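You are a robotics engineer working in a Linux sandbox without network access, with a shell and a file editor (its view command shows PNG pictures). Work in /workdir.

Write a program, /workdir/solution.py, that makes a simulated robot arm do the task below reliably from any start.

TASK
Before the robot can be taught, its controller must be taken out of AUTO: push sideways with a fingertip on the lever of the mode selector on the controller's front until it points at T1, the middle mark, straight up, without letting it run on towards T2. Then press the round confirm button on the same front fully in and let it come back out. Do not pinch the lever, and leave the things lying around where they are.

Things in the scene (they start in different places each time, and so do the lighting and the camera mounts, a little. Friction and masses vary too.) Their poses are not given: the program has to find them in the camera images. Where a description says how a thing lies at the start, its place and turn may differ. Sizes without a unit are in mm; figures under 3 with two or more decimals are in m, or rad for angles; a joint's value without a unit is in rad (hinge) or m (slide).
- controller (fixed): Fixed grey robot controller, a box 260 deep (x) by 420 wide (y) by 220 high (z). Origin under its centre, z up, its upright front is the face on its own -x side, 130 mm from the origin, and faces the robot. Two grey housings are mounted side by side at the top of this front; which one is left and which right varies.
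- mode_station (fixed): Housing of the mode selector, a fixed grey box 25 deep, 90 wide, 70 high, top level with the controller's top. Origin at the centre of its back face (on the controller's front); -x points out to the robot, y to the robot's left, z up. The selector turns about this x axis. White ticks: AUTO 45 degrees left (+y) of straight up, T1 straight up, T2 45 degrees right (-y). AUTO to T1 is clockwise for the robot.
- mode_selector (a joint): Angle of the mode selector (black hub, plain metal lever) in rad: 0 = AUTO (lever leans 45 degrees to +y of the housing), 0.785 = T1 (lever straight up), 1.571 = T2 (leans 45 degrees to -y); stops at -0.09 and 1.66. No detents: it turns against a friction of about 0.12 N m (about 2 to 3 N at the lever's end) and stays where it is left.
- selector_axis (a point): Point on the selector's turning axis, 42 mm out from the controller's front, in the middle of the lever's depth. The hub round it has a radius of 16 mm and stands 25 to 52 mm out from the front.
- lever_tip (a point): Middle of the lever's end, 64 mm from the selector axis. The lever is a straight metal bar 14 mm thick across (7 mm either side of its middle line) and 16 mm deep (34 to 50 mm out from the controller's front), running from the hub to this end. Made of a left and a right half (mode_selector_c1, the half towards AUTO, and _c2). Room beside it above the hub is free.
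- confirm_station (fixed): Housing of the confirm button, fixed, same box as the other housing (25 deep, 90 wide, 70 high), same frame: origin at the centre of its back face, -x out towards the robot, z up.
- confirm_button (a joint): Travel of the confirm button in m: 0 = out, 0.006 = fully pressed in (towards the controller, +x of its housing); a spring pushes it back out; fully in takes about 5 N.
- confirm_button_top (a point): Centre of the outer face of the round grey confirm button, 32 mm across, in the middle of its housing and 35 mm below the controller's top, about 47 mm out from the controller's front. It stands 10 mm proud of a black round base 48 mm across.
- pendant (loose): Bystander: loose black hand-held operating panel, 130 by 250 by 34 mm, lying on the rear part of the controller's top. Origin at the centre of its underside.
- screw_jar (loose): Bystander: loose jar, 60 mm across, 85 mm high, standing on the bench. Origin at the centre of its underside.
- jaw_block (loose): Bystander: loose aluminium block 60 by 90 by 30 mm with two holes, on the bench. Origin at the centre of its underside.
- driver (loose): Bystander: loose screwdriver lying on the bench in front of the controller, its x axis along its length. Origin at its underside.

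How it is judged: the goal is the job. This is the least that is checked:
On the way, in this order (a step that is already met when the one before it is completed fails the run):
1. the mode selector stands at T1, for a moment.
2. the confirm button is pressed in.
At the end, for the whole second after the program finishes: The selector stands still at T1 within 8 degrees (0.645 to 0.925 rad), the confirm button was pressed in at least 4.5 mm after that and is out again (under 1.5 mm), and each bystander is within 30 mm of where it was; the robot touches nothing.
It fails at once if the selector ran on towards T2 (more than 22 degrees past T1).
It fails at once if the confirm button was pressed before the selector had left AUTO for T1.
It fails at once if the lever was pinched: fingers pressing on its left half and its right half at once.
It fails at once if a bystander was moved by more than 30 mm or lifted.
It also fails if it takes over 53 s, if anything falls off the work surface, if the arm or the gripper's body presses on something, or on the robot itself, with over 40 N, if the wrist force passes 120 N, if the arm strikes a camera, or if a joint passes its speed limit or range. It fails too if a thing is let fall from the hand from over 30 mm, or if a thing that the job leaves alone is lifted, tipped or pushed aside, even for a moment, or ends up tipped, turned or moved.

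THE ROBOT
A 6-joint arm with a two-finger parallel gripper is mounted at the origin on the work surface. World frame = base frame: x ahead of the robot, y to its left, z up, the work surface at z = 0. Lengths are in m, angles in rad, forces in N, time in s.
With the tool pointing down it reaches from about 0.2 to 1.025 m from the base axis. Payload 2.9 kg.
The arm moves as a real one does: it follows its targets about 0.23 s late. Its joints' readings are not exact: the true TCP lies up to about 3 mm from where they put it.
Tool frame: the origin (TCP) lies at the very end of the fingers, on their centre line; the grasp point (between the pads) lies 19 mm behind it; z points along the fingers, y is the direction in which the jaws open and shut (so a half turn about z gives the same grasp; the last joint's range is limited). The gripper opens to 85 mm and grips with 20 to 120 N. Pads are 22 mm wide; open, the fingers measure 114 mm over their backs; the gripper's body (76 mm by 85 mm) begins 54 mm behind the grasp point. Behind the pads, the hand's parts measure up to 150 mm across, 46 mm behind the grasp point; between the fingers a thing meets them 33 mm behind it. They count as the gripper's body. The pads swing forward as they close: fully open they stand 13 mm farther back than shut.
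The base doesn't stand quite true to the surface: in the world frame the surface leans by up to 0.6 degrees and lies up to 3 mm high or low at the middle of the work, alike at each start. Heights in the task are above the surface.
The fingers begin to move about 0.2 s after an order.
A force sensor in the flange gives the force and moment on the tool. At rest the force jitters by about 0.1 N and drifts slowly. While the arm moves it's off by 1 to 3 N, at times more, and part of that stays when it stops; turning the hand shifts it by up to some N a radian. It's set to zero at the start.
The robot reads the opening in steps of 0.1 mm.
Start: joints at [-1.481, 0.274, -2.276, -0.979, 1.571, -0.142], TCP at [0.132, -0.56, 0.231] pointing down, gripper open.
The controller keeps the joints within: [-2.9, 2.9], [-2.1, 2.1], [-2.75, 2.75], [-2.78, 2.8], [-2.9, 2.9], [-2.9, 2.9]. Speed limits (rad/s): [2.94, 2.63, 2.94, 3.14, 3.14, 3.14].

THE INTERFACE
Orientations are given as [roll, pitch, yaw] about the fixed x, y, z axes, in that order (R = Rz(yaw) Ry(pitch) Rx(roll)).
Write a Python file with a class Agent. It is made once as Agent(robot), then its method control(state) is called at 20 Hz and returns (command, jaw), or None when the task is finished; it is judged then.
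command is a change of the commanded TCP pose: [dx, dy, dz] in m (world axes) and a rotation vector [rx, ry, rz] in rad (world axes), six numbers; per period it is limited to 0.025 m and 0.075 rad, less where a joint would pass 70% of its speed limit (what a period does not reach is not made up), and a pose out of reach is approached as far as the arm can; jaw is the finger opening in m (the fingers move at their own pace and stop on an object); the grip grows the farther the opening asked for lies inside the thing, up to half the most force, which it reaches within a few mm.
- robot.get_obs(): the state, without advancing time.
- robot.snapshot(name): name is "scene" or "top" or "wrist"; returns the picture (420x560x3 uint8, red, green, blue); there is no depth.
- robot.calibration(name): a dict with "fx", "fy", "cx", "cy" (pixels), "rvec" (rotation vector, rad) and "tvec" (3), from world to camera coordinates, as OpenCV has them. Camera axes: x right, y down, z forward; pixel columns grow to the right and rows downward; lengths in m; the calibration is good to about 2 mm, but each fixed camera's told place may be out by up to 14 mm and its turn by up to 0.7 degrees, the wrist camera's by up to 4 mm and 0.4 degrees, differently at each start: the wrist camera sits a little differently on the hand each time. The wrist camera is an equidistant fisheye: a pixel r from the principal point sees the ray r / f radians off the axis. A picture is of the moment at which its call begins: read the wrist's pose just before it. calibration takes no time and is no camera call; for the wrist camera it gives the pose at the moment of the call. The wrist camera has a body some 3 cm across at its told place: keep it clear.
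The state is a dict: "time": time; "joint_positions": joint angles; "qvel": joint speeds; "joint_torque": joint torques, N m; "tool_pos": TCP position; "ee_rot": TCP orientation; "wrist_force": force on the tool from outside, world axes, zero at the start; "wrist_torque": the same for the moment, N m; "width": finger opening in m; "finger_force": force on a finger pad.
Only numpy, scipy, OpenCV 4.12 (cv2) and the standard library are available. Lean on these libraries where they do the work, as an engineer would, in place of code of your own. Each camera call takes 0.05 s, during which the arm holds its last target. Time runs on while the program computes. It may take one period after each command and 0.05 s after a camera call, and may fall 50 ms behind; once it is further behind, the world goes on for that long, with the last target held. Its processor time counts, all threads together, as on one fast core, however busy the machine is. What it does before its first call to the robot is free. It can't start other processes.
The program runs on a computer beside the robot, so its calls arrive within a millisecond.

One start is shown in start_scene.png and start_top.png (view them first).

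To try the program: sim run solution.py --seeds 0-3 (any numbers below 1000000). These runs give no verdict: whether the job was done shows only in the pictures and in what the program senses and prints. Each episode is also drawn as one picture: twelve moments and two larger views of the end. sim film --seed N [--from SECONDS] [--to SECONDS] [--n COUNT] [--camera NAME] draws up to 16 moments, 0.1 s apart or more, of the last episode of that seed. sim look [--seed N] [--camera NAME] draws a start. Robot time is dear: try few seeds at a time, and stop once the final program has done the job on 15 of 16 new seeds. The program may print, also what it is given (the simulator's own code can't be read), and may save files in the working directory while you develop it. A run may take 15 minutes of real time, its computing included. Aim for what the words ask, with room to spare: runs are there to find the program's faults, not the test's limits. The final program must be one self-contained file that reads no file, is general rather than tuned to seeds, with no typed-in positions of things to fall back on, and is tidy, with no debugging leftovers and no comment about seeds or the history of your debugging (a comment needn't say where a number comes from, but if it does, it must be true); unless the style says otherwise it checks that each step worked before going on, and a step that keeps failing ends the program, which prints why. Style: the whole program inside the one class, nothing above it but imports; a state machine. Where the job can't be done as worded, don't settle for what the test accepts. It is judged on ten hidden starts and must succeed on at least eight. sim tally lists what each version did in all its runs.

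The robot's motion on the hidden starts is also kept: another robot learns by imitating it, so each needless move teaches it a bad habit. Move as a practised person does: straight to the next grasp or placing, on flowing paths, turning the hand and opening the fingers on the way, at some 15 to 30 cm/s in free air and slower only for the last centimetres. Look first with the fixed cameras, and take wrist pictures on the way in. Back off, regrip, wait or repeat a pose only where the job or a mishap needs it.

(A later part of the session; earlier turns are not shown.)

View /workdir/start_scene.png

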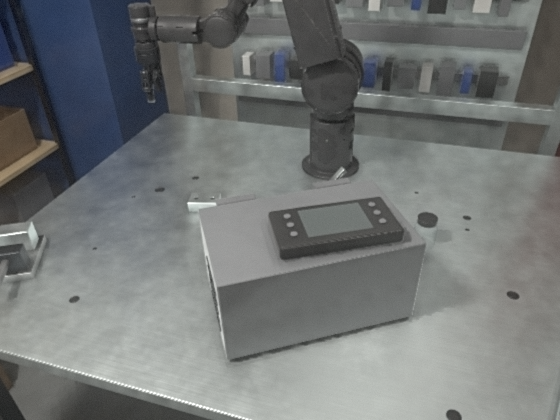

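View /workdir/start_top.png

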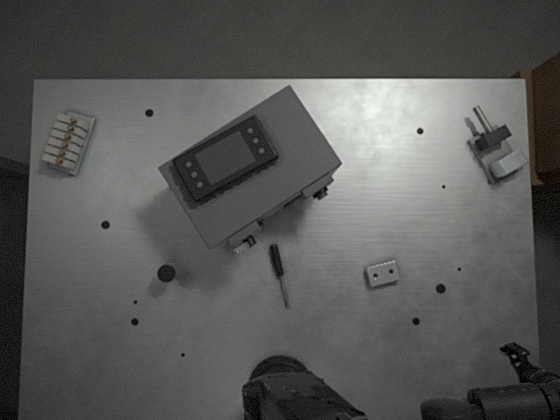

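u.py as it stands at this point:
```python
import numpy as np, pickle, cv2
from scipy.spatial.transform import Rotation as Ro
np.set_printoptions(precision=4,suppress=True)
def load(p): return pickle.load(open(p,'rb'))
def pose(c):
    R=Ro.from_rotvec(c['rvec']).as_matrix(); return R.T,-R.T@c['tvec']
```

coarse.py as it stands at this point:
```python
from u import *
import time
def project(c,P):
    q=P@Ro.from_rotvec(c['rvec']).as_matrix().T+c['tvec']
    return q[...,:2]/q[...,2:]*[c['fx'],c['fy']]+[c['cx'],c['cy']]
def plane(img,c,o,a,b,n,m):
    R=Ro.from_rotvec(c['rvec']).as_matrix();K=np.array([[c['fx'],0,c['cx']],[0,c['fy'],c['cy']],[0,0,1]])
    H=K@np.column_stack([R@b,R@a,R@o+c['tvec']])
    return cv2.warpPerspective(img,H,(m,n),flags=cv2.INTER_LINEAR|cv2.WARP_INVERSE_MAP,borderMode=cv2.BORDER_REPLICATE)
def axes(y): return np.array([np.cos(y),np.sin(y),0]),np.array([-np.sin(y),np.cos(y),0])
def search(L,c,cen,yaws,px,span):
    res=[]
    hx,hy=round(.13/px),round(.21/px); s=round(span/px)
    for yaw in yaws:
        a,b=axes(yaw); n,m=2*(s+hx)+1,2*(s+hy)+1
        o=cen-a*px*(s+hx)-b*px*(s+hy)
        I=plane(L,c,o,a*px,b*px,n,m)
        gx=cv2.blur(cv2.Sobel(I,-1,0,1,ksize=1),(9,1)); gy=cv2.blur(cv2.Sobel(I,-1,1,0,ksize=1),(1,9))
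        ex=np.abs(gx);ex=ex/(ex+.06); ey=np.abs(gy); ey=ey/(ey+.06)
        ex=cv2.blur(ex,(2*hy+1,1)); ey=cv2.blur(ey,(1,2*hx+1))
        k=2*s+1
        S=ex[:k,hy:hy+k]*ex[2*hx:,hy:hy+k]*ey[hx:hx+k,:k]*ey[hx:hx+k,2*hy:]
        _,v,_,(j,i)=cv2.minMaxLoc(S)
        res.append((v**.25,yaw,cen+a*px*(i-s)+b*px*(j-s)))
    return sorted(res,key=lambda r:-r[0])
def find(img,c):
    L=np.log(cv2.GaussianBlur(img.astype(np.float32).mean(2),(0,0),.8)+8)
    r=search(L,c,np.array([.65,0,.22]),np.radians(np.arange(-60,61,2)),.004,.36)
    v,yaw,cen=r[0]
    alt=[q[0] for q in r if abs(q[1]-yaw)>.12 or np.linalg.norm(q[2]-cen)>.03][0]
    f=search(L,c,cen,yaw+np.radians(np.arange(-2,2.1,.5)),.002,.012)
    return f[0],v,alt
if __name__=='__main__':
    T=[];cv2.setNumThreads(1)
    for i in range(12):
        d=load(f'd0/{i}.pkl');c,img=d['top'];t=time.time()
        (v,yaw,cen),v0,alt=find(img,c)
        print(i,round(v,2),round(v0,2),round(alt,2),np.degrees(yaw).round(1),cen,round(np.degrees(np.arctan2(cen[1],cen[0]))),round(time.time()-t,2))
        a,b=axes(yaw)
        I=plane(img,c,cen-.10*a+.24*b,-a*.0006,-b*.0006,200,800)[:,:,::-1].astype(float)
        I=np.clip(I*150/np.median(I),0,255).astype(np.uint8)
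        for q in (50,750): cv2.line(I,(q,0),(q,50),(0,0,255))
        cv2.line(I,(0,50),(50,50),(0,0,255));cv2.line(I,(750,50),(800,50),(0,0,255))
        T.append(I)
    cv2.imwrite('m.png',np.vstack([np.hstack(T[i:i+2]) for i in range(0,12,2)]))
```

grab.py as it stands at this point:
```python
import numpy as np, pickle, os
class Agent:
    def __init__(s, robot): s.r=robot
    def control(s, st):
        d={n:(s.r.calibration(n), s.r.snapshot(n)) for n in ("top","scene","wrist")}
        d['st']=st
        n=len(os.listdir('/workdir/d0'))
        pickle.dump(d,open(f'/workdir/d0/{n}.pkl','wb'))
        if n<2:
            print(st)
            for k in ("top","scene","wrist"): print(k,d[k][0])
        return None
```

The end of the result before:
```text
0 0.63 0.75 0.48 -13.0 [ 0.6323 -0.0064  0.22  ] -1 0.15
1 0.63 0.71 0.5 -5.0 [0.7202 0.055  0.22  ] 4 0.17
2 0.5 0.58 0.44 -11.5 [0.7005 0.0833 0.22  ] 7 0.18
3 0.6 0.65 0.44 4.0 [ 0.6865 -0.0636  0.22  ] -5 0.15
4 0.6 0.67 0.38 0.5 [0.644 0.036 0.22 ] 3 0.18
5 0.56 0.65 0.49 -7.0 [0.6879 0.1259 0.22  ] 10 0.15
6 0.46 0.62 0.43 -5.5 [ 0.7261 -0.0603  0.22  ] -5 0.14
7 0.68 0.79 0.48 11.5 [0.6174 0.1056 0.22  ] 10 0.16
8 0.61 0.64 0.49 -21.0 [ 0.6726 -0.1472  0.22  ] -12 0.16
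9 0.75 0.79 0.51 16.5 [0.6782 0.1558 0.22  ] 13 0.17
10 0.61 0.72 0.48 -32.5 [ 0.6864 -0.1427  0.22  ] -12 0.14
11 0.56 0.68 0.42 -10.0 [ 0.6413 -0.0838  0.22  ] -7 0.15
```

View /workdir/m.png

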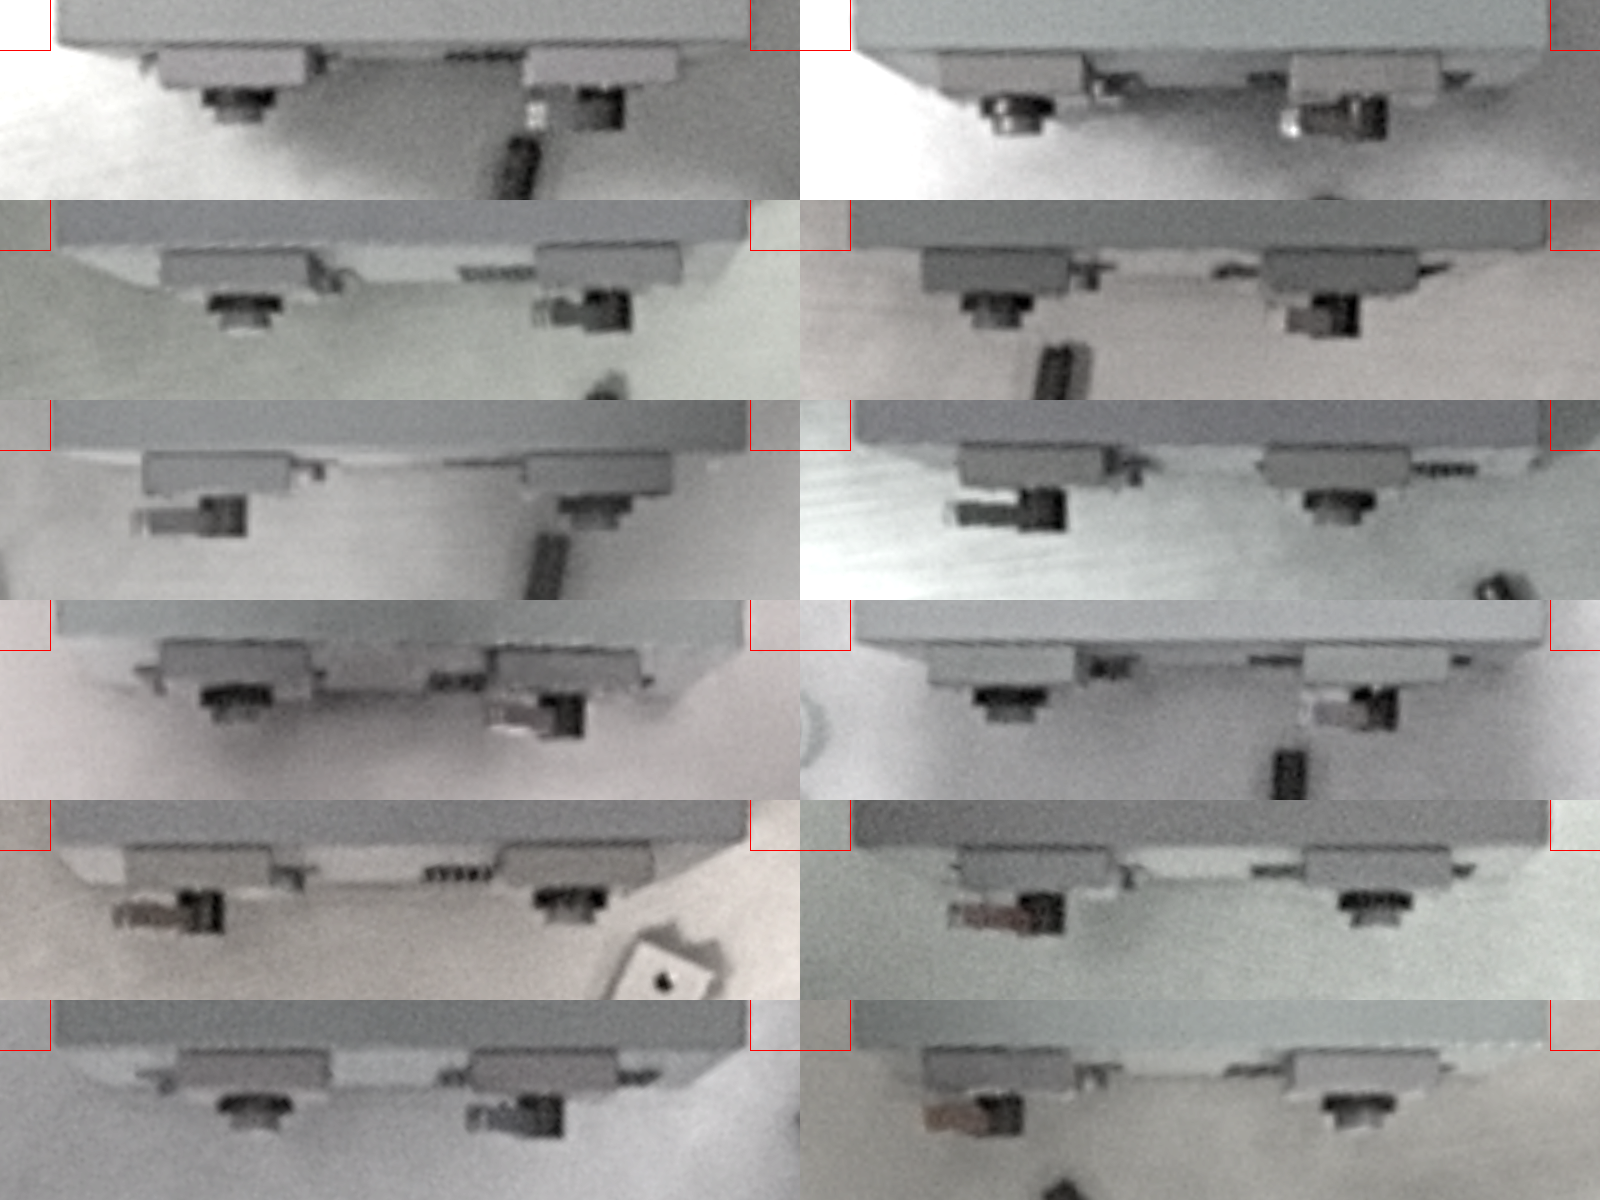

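```bash
cd /workdir; cat > coarse2.py <<'E'
from coarse import *
def templates(px=.002):
    out,y=np.meshgrid(np.arange(.021,.060,px),np.arange(-.035,.0351,px),indexing='ij')
    hub=np.zeros(out.shape,np.float32);btn=hub.copy()
    hub[(out>.034)&(out<.05)&(y>0)]=-.4
    hub[(out>.025)&(out<.052)&(abs(y)<.016)]=-1
    hub[(out>.034)&(out<.05)&(y>0.004)&(y<.016)]=-.6
    btn[(out>.025)&(out<.037)&(abs(y)<.024)]=-1
    btn[(out>=.037)&(out<.047)&(abs(y)<.016)]=-.45
    return [cv2.GaussianBlur(t,(0,0),1) for t in (hub,btn)]
def stations(img,c,yaw,cen):
    L=np.log(img.astype(np.float32).mean(2)+8);px=.002
    a,b=axes(yaw);T=templates()
    o=cen-.13*a;o[2]=.19
    I=plane(L,c,o-a*.013-b*.215,-a*px,b*px,T[0].shape[0]+8,216)
    S=[cv2.matchTemplate(I,t,cv2.TM_CCOEFF_NORMED).max(0) for t in T]
    y=-.18+px*np.arange(len(S[0]))
    res=[]
    for s in (1,-1):
        h=np.where(s*y>.03,S[0],-1);k=np.where(s*y<-.03,S[1],-1)
        res.append((h.max()+k.max(),h.max(),k.max(),y[h.argmax()],y[k.argmax()]))
    return sorted(res,reverse=True)
if __name__=='__main__':
    for i in range(12):
        d=load(f'd0/{i}.pkl');c,img=d['top']
        (v,yaw,cen),v0,alt=find(img,c)
        print(i,*np.array(stations(img,c,yaw,cen)))
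E
python3 coarse2.py
mkdir -p d1
python3 - <<'E'
import re
src="import numpy as np, cv2, pickle, os, time\nfrom scipy.spatial.transform import Rotation as Ro\n"
for f in ('coarse.py','coarse2.py'):
    t=open(f).read().split("if __name__")[0]; src+='\n'.join(l for l in t.split('\n') if not l.startswith(('from','import')))
src+='''
class Agent:
    def __init__(s,r): s.r=r; s.g=None; s.log=[]; s.pics=[]
    def control(s,st):
        s.st=st
        if s.g is None: s.g=s.run()
        c=next(s.g,None)
        s.log.append((st,c))
        if c is None: pickle.dump(dict(log=s.log,pics=s.pics,top=s.top,est=s.est),open('/workdir/d1/%d.pkl'%int(s.est[1][0]*1e4),'wb'))
        return c
    def snap(s,tag):
        st=s.r.get_obs();c=s.r.calibration('wrist'); s.pics.append((tag,st,c,s.r.snapshot('wrist')))
    def move(s,p,R,T,every=0):
        p0,R0=s.p,s.R;rv=(R*R0.inv()).as_rotvec();n=int(T*20);u0=0
        for i in range(1,n+1):
            u=i/n;u=u*u*(3-2*u)
            yield np.r_[(p-p0)*(u-u0),rv*(u-u0)],0.
            u0=u
            if every and i%every==0 and i>n/2: s.snap('mv')
        s.p,s.R=p,R
    def wait(s,n):
        for i in range(n): yield np.zeros(6),0.
    def run(s):
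        c=s.r.calibration('top');img=s.r.snapshot('top');s.top=(c,img)
        (v,yaw,cen),v0,alt=find(img,c); _,_,_,yh,yb=stations(img,c,yaw,cen)[0]
        s.est=(yaw,cen,yh,yb);print(s.est)
        a,b=axes(yaw);o=cen-.13*a;o[2]=.185;z=np.array([0,0,1.])
        s.p=s.st['tool_pos'].copy();s.R=Ro.from_euler('xyz',s.st['ee_rot'])
        R=Ro.from_euler('xyz',[np.pi,-np.radians(35),yaw])
        yield from s.move(o-.16*a+b*(yh)+z*.06,R,3.5,10)
        yield from s.wait(12); s.snap('far')
        yield from s.move(o-.09*a+b*(yh+.06)+z*.04,R,1)
        yield from s.wait(12); s.snap('near')
        yield from s.move(o-.09*a+b*(yh+.015)+z*.06,R,1)
        yield from s.wait(12); s.snap('near2')
        yield from s.move(o-.10*a+b*(yb)+z*.01,R,1.5,10)
        yield from s.wait(12); s.snap('btn')
'''
open('explore.py','w').write(src)
E
sim run explore.py --seeds 1-2
```

```text
0 [ 1.7207  0.8482  0.8724 -0.124   0.098 ] [ 1.3048  0.6409  0.6639  0.094  -0.122 ]
1 [ 1.6445  0.8307  0.8138 -0.1     0.112 ] [ 1.3342  0.6872  0.647   0.108  -0.094 ]
2 [ 1.8201  0.9046  0.9155 -0.124   0.098 ] [ 1.3354  0.6365  0.6989  0.094  -0.118 ]
3 [ 1.7192  0.8548  0.8644 -0.086   0.122 ] [ 1.3247  0.688   0.6368  0.118  -0.082 ]
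4 [ 1.6972  0.932   0.7652  0.112  -0.118 ] [ 1.343  0.633  0.71  -0.124  0.114]
5 [ 1.7811  0.8933  0.8878  0.102  -0.082 ] [ 1.329   0.6801  0.6489 -0.088   0.108 ]
6 [ 1.7774  0.8787  0.8987 -0.1     0.098 ] [ 1.2054  0.5336  0.6718  0.038  -0.096 ]
7 [ 1.807   0.8558  0.9512 -0.106   0.118 ] [ 1.3182  0.6593  0.6589  0.116  -0.11  ]
8 [ 1.7792  0.8843  0.895   0.122  -0.108 ] [ 1.2602  0.6172  0.643  -0.112   0.122 ]
9 [ 1.8582  0.9274  0.9309  0.102  -0.106 ] [ 1.3303  0.6233  0.707  -0.108   0.104 ]
10 [ 1.8358  0.9073  0.9285 -0.086   0.09  ] [ 1.3446  0.6562  0.6885  0.086  -0.082 ]
11 [ 1.8225  0.8963  0.9262  0.124  -0.098 ] [ 1.3325  0.5999  0.7325 -0.1     0.128 ]
seed 1: ran (11.25 s)
  peaks (forces smoothed over 0.04 s; joint_speed as a share of its limit): {'wrist_N': 1.18, 'joint_speed': 0.2}
  printed:
    (np.float64(-0.2007128639793479), array([0.70046277, 0.0833293 , 0.22      ]), np.float64(-0.124), np.float64(0.09800000000000003))
seed 2: ran (11.3 s, 0.05 s of it while the program computed)
  peaks (forces smoothed over 0.04 s; joint_speed as a share of its limit): {'wrist_N': 0.85, 'joint_speed': 0.19}
  printed:
    (np.float64(-0.08726646259971649), array([0.72016491, 0.05496719, 0.22      ]), np.float64(-0.09999999999999999), np.float64(0.11199999999999999))
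seed 1 drawn, picture: /workdir/pics/film_14_1.png
seed 2 drawn, picture: /workdir/pics/film_14_2.png
2 run
```

```bash
cd /workdir; python3 -c "
from u import *
import glob
for k,f in enumerate(sorted(glob.glob('d1/*'))):
    d=load(f);print([p[0] for p in d['pics']])
    I=[p[3][:,:,::-1] for p in d['pics']]
    I=I[:9]+[I[0]*0]*(9-len(I)) if len(I)<=9 else I[-9:]
    cv2.imwrite(f'm{k}.png',np.vstack([np.hstack(I[i:i+3]) for i in (0,3,6)]))
"
```

View /workdir/m0.png

View /workdir/m1.png

View /workdir/pics/film_14_1.png

```text
['mv', 'mv', 'mv', 'mv', 'far', 'near', 'near2', 'mv', 'mv', 'btn']
['mv', 'mv', 'mv', 'mv', 'far', 'near', 'near2', 'mv', 'mv', 'btn']
```

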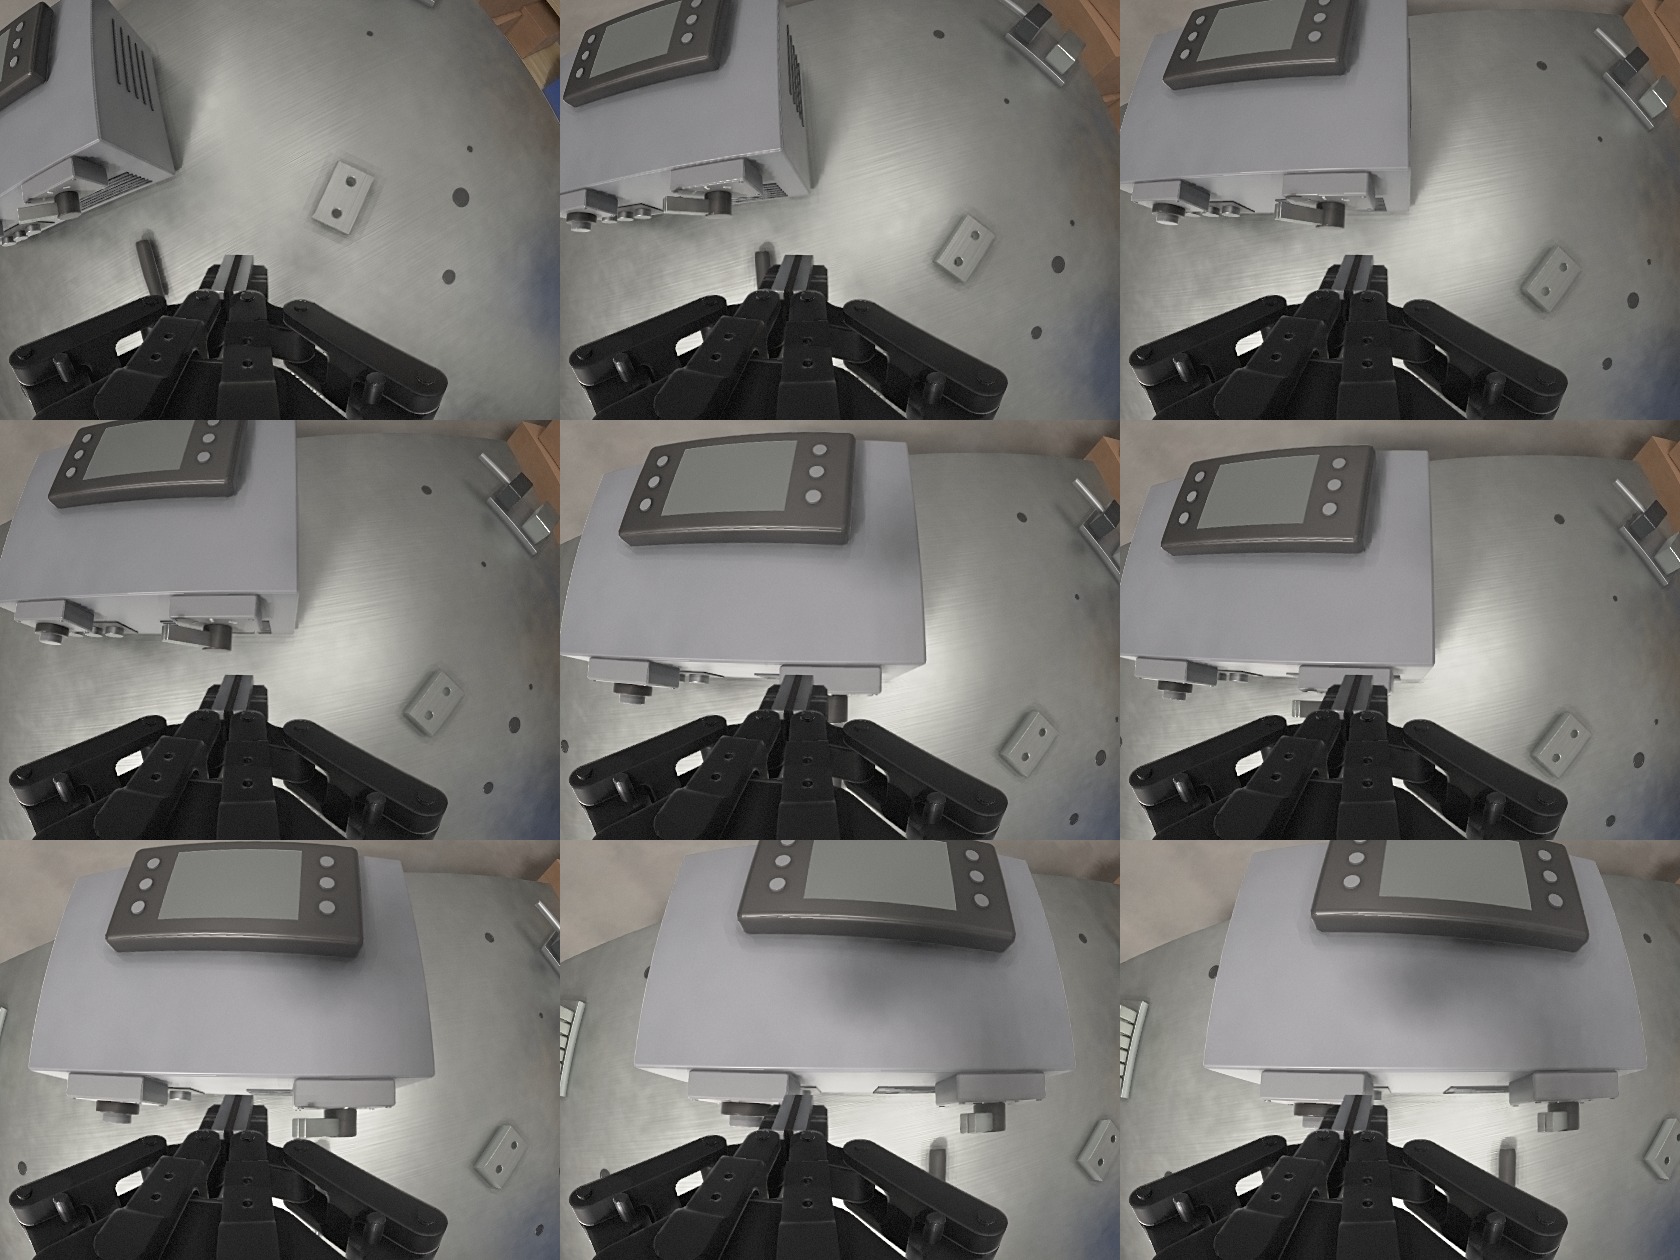

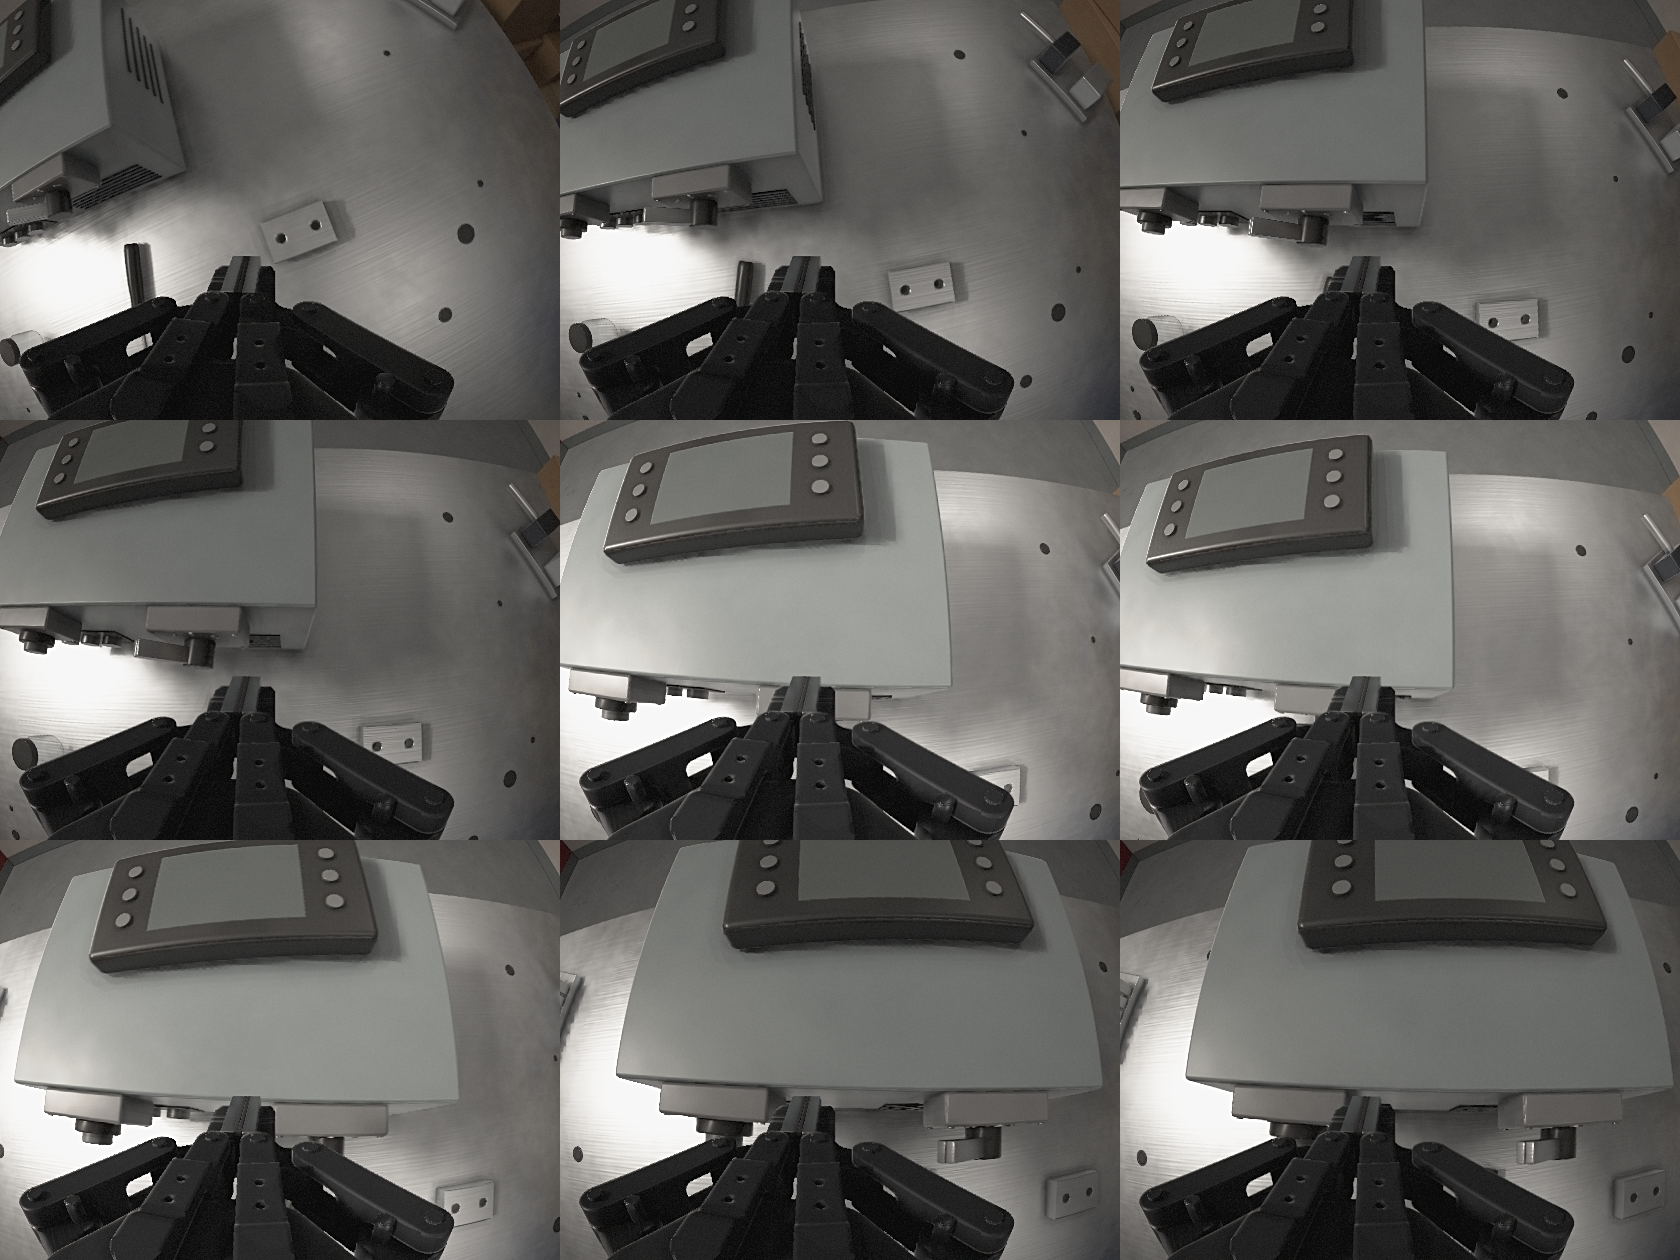

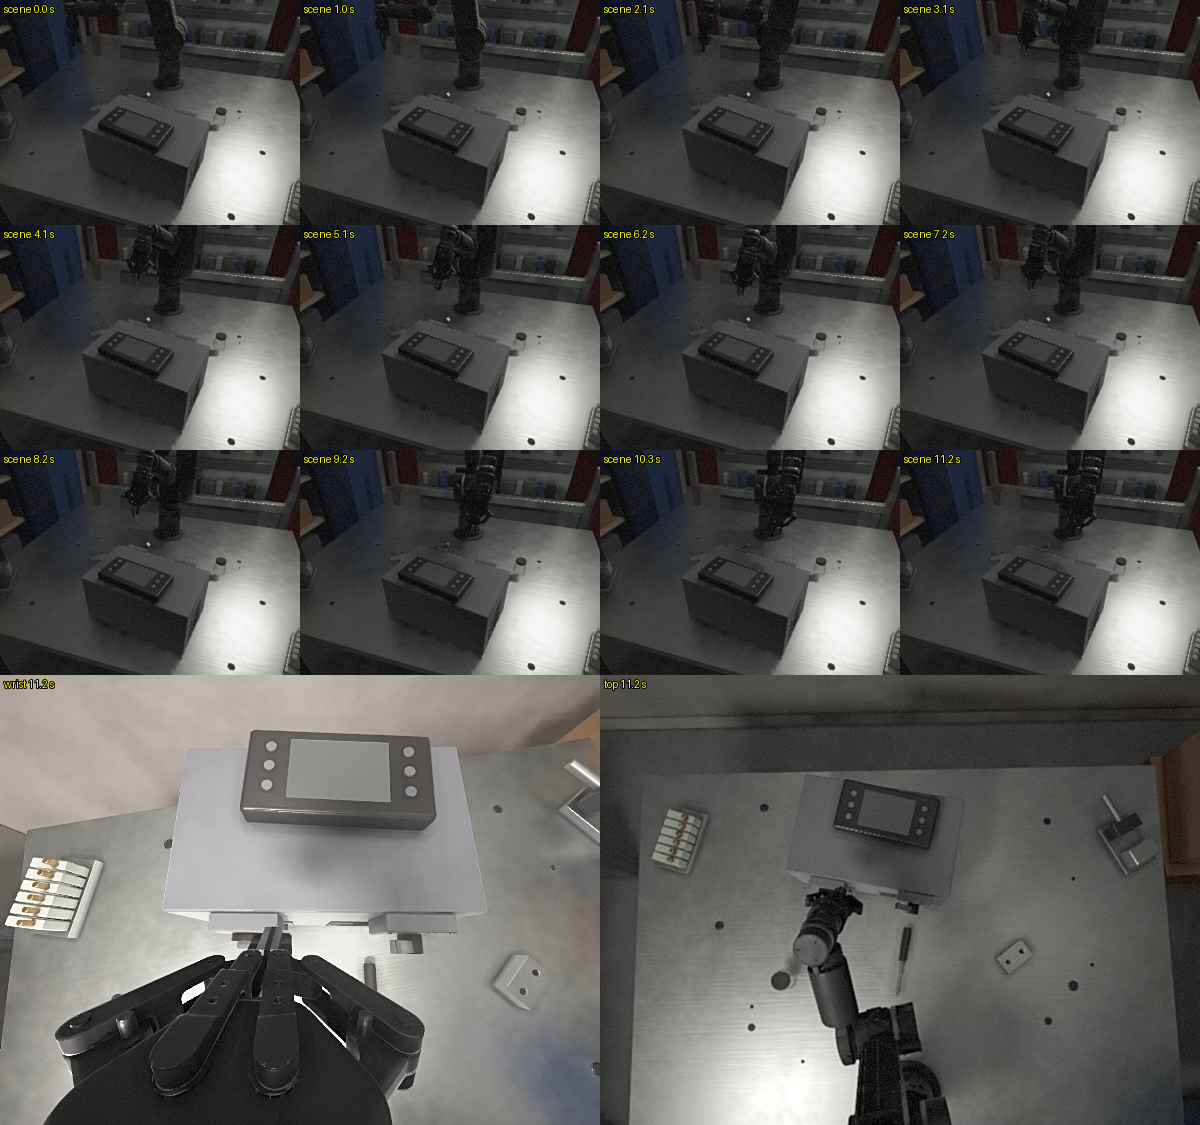

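```bash
cd /workdir; cat > kin.py <<'E'
from u import *
import glob
from scipy.optimize import least_squares
L=[l for f in sorted(glob.glob('d1/*')) for l in load(f)['log']]
Q=np.array([l[0]['joint_positions'] for l in L]);P=np.array([l[0]['tool_pos'] for l in L]);RR=Ro.from_euler('xyz',[l[0]['ee_rot'] for l in L])
def ry(a):return Ro.from_rotvec(np.outer(a,[0,1,0]))
def rz(a):return Ro.from_rotvec(np.outer(a,[0,0,1]))
def rx(a):return Ro.from_rotvec(np.outer(a,[1,0,0]))
def fk(q,x,s5=1,pts=False):
    q=np.atleast_2d(q);h,l1,l2,dy,d5,d6=x[:6]
    R1=rz(q[:,0]);p1=np.array([0,0,h])
    p2=p1+(R1*ry(q[:,1])).apply([0,0,l1])
    p3=p2+(R1*ry(q[:,1]-q[:,2])).apply([0,0,l2])+R1.apply([0,dy,0])
    R4=R1*ry(q[:,1]-q[:,2]+q[:,3]-np.pi/2)
    p4=p3+R4.apply([d5,0,0])
    R=R4*rx(s5*(q[:,4]-np.pi/2)+np.pi)*rz(q[:,5])
    p=p4+R.apply([0,0,d6])
    return (p2,p3,p4,p) if pts else (p,R)
if __name__=='__main__':
  for s in (1,-1):
    r=least_squares(lambda x:(fk(Q,x,s)[0]-P).ravel(),[.2,.5,.5,0,.1,.3]);print(s,r.x,abs(r.fun).max(),(fk(Q,r.x,s)[1]*RR.inv()).magnitude().max())
  d=load(sorted(glob.glob('d1/*'))[0])['log'];c=d[0][0]['tool_pos'].copy()
  for i,(st,cm) in enumerate(d):
    if i%4==0: print(round(st['time'],2),(st['tool_pos']-c)*1000,st['joint_positions'],st['wrist_force'].round(2),st['width'])
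    if cm: c+=cm[0][:3]
E
python3 kin.py
```

```text
1 [0.3215 0.458  0.3667 0.0815 0.2407 0.2269] 4.718447854656915e-16 2.6084159442370417e-13
-1 [0.174  0.4668 0.3337 0.112  0.2892 0.127 ] 0.07899305528017367 0.45953921165321526
0.0 [0. 0. 0.] [-1.4813  0.2743 -2.2762 -0.9785  1.5708 -0.1423] [0. 0. 0.] 0.085377
0.25 [-2.4449 -5.4527 -0.1315] [-1.4813  0.2743 -2.2762 -0.9785  1.5708 -0.1423] [-0.09 -0.   -0.44] 0.085377
0.45 [ -8.6949 -16.9501  -1.0144] [-1.48    0.2704 -2.2902 -0.993   1.5723 -0.1478] [-0.3   0.03  0.63] 0.059003999999999994
0.65 [-11.7631 -25.017   -0.7335] [-1.4685  0.2485 -2.3368 -1.0308  1.5852 -0.1668] [ 0.3   0.56 -0.37] 0.028161
0.85 [-14.9027 -33.5456  -0.3038] [-1.4507  0.2194 -2.4035 -1.089   1.6025 -0.1937] [-0.15 -0.34  0.55] 0.000149
1.05 [-17.9976 -40.8213  -0.5118] [-1.4263  0.186  -2.4887 -1.1663  1.6254 -0.2264] [-0.13 -0.14  0.73] 0.0
1.25 [-20.4252 -46.7002  -0.5459] [-1.3931  0.1523 -2.5876 -1.2627  1.6527 -0.2614] [0.6  0.57 0.99] 0.0
1.45 [-22.0803 -51.0141  -1.0538] [-1.3487  0.1253 -2.6926 -1.3726  1.6825 -0.2935] [1.28 2.37 0.07] 0.0
1.65 [-17.5751 -66.5678   8.8909] [-1.2846  0.0688 -2.7415 -1.3909  1.7095 -0.3141] [-0.17  2.74  0.66] 0.0
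1.85 [ -7.8562 -88.039   28.8674] [-1.203  -0.019  -2.7482 -1.3412  1.7321 -0.3237] [1.02 2.7  2.41] 0.0
2.05 [   2.1806 -103.9945   47.8043] [-1.1085 -0.1033 -2.7498 -1.2891  1.749  -0.3246] [0.81 2.7  1.03] 0.0
2.3 [  14.9629 -110.7481   67.6454] [-0.9916 -0.1787 -2.7501 -1.254   1.7594 -0.3183] [1.1  3.44 1.18] 0.0
2.5 [  21.5998 -119.367    80.2693] [-0.8865 -0.2149 -2.7501 -1.2507  1.7603 -0.2968] [0.62 3.89 1.26] 0.0
2.75 [  35.7776 -111.9473   94.4323] [-0.7458 -0.2277 -2.7501 -1.2847  1.7562 -0.2612] [1.09 3.87 1.79] 0.0
2.95 [  39.395  -116.027   106.2244] [-0.6509 -0.2234 -2.7501 -1.3341  1.742  -0.2336] [-0.97  3.92  2.02] 0.0
3.15 [  45.6955 -112.0057  112.1888] [-0.5522 -0.1909 -2.7501 -1.4021  1.7229 -0.2053] [0.5  4.96 1.84] 0.0
3.4 [  53.2198 -101.3083  115.4303] [-0.4601 -0.145  -2.7501 -1.4793  1.7017 -0.1798] [-0.16  4.37  2.22] 0.0
3.6 [ 57.6153 -94.7432 114.9258] [-0.4065 -0.1067 -2.75   -1.5333  1.6836 -0.1613] [0.2  4.96 0.71] 0.0
3.85 [ 63.0282 -84.2915 112.0414] [-0.3705 -0.074  -2.75   -1.571   1.6715 -0.1498] [-0.12  5.86  1.12] 0.0
4.05 [ 63.9033 -82.6695 112.719 ] [-0.3651 -0.0707 -2.75   -1.5779  1.669  -0.1475] [-0.84  5.52  1.53] 0.0
4.25 [ 64.0651 -82.4053 112.6738] [-0.3642 -0.0698 -2.75   -1.5792  1.6684 -0.1469] [-0.59  5.26  1.18] 0.0
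4.5 [ 61.8874 -83.4453 112.985 ] [-0.3635 -0.069  -2.75   -1.5795  1.6681 -0.1466] [-0.62  5.5   1.7 ] 0.0
4.7 [ 48.7645 -89.5888 115.246 ] [-0.355  -0.0574 -2.7486 -1.5894  1.6639 -0.1382] [-1.16  4.75  1.24] 0.0
4.9 [ 41.1166 -95.1701 118.5605] [-0.3219 -0.0055 -2.7236 -1.6204  1.649  -0.109 ] [-1.    5.39  2.08] 0.0
5.1 [ 39.6766 -96.082  118.0853] [-0.2749  0.0665 -2.6859 -1.6551  1.628  -0.068 ] [0.08 6.1  1.57] 0.0
5.3 [ 46.5514 -92.1575 115.8577] [-0.2308  0.1322 -2.6432 -1.6789  1.608  -0.0295] [-0.63  4.89  1.96] 0.0
5.5 [ 59.4444 -85.1138 113.3226] [-0.2033  0.1718 -2.6116 -1.6894  1.5954 -0.005 ] [-0.14  4.95  1.44] 0.0
5.7 [ 63.3825 -82.8389 113.1087] [-0.1959  0.181  -2.6032 -1.6923  1.5915  0.0025] [-0.78  5.21  1.56] 0.0
5.9 [ 64.1683 -82.6079 113.397 ] [-0.1948  0.1822 -2.6015 -1.6928  1.5907  0.004 ] [-0.87  5.24  1.84] 0.0
6.15 [ 64.7439 -81.1897 112.4427] [-0.1943  0.1836 -2.6008 -1.6928  1.5906  0.0043] [-1.09  5.3   1.76] 0.0
6.35 [ 66.5448 -73.0746 108.796 ] [-0.1946  0.1836 -2.6005 -1.6928  1.5906  0.0042] [-1.32  5.3   1.19] 0.0
6.55 [ 67.4544 -68.539  103.3232] [-0.2129  0.1724 -2.5996 -1.6734  1.5974 -0.0125] [0.53 6.84 1.35] 0.0
6.75 [ 67.4906 -68.8498 106.5751] [-0.2442  0.1402 -2.5971 -1.6441  1.6124 -0.0394] [0.1  5.58 1.58] 0.0
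6.95 [ 66.6605 -72.8686 108.9075] [-0.2741  0.1138 -2.5935 -1.6139  1.6265 -0.0658] [-0.35  6.11  1.91] 0.0
7.15 [ 65.2477 -79.6973 112.0538] [-0.2938  0.0971 -2.5905 -1.5933  1.6357 -0.0834] [-0.39  5.65  1.77] 0.0
7.35 [ 64.7065 -81.7899 112.6405] [-0.2992  0.0928 -2.5896 -1.5867  1.6387 -0.0891] [-0.69  5.05  1.57] 0.0
7.55 [ 64.6353 -82.0186 112.5572] [-0.3     0.0924 -2.5895 -1.5854  1.6393 -0.0902] [-0.6   5.41  1.64] 0.0
7.8 [ 64.2123 -84.7804 113.457 ] [-0.3003  0.0918 -2.5894 -1.5851  1.6395 -0.0904] [-0.47  5.46  2.32] 0.0
8.0 [  61.6203 -101.2998  118.1388] [-0.2962  0.0918 -2.5894 -1.5856  1.6395 -0.089 ] [-0.03  4.8   1.45] 0.0
8.2 [  60.8615 -115.38    126.0889] [-0.2524  0.1084 -2.5894 -1.6143  1.6185 -0.0468] [-0.32  5.79  1.4 ] 0.0
8.4 [  59.8546 -123.5527  125.4307] [-0.179   0.1502 -2.5894 -1.652   1.5855  0.0164] [0.45 5.1  1.93] 0.0
8.6 [  56.8545 -126.157   123.3603] [-0.0905  0.1967 -2.5872 -1.6892  1.545   0.0944] [-0.93  6.39  1.08] 0.0
8.85 [  58.8132 -114.5821  120.3537] [ 0.0184  0.2565 -2.5635 -1.7196  1.4962  0.1894] [0.25 5.39 1.89] 0.0
9.05 [  59.0168 -111.1178  119.6626] [ 0.0833  0.2917 -2.543  -1.7295  1.4662  0.2484] [0.75 5.31 1.73] 0.0
9.25 [ 61.951  -96.0794 116.1677] [ 0.1364  0.3226 -2.5197 -1.7327  1.4415  0.2967] [0.29 5.91 1.68] 0.0
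9.5 [ 64.1356 -84.0478 113.1256] [ 0.1615  0.338  -2.5073 -1.7332  1.4291  0.3208] [0.21 5.02 1.51] 0.0
9.7 [ 64.4568 -83.0607 113.2504] [ 0.1639  0.3389 -2.5059 -1.7334  1.4272  0.3243] [0.02 5.29 2.16] 0.0
9.9 [ 64.595  -82.6472 113.0524] [ 0.1647  0.3398 -2.5054 -1.7334  1.4268  0.325 ] [-0.54  5.04  2.01] 0.0
```

```bash
cd /workdir; cat > reach.py <<'E'
from coarse2 import *
def dist(p,R):
    w=p-.2269*R[:,2]
    r=np.hypot(*w[:2]);q1=np.arctan2(w[1],w[0])-np.arcsin(.0815/r)
    n=np.array([-np.sin(q1),np.cos(q1),0]);l=np.cross(R[:,2],n);l/=np.linalg.norm(l)
    j=w-.2407*l-.0815*n-[0,0,.3215]
    D=np.linalg.norm(j)
    return np.arccos(np.clip((D*D-.458**2-.3667**2)/(2*.458*.3667),-1,1))
if __name__=='__main__':
  for i in range(12):
    d=load(f'd0/{i}.pkl');c,img=d['top']
    (v,yaw,cen),v0,alt=find(img,c);_,_,_,yh,yb=stations(img,c,yaw,cen)[0]
    a,b=axes(yaw);o=cen-.13*a;o[2]=.185
    pb=o-.07*a+yb*b;pl=o-.045*a+(yh+.07)*b+[0,0,.03]
    print(i,o[:2],'r',np.hypot(*o[:2]).round(3),'dyaw',round(np.degrees(yaw-np.arctan2(o[1],o[0]))),np.hypot(*pb[:2]).round(3),*[np.array([dist(p,Ro.from_euler('xyz',[np.pi,-np.radians(t),yaw]).as_matrix()) for t in (-5,0,5,10,20)]).round(2) for p in (pb,pl)])
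E
python3 reach.py
python3 -c "
from u import *
import glob
I=[]
for k,f in enumerate(sorted(glob.glob('d1/*'))):
    d=load(f);p=d['pics']
    I.append(np.hstack([cv2.resize(p[4][3][150:330,140:320,::-1],None,fx=5,fy=5,interpolation=cv2.INTER_CUBIC),cv2.resize(p[-1][3][200:380,280:460,::-1] if k==0 else p[-1][3][200:380,340:520,::-1],None,fx=5,fy=5,interpolation=cv2.INTER_CUBIC)]))
cv2.imwrite('m.png',(255*(np.vstack(I)/255.)**.7).astype(np.uint8))
"
```

View /workdir/m.png

```text
0 [0.5057 0.0228] r 0.506 dyaw -16 0.479 [2.5  2.57 2.63 2.69 2.77] [2.53 2.61 2.68 2.75 2.88]
1 [0.5907 0.0663] r 0.594 dyaw -11 0.562 [2.29 2.35 2.41 2.47 2.55] [2.3  2.37 2.44 2.5  2.6 ]
2 [0.5731 0.1092] r 0.583 dyaw -22 0.568 [2.28 2.34 2.39 2.44 2.51] [2.36 2.43 2.5  2.56 2.66]
3 [ 0.5568 -0.0727] r 0.562 dyaw 11 0.481 [2.49 2.57 2.64 2.7  2.8 ] [2.36 2.43 2.5  2.56 2.67]
4 [0.514  0.0349] r 0.515 dyaw -3 0.453 [2.56 2.64 2.71 2.77 2.88] [2.38 2.45 2.51 2.57 2.67]
5 [0.5589 0.1418] r 0.577 dyaw -21 0.484 [2.48 2.56 2.62 2.68 2.77] [2.1  2.16 2.22 2.27 2.35]
6 [ 0.5967 -0.0478] r 0.599 dyaw -1 0.539 [2.34 2.41 2.48 2.54 2.62] [2.27 2.35 2.42 2.48 2.58]
7 [0.49   0.0797] r 0.496 dyaw 2 0.437 [2.6  2.68 2.75 2.82 2.93] [2.52 2.6  2.67 2.74 2.87]
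8 [ 0.5512 -0.1006] r 0.56 dyaw -11 0.481 [2.49 2.57 2.64 2.7  2.8 ] [2.2  2.26 2.32 2.38 2.47]
9 [0.5535 0.1189] r 0.566 dyaw 4 0.517 [2.4  2.47 2.54 2.59 2.69] [2.32 2.4  2.46 2.53 2.63]
10 [ 0.5767 -0.0728] r 0.581 dyaw -25 0.568 [2.28 2.34 2.39 2.44 2.51] [2.33 2.4  2.46 2.52 2.61]
11 [ 0.5133 -0.0612] r 0.517 dyaw -3 0.451 [2.57 2.64 2.71 2.78 2.89] [2.36 2.43 2.5  2.56 2.65]
```

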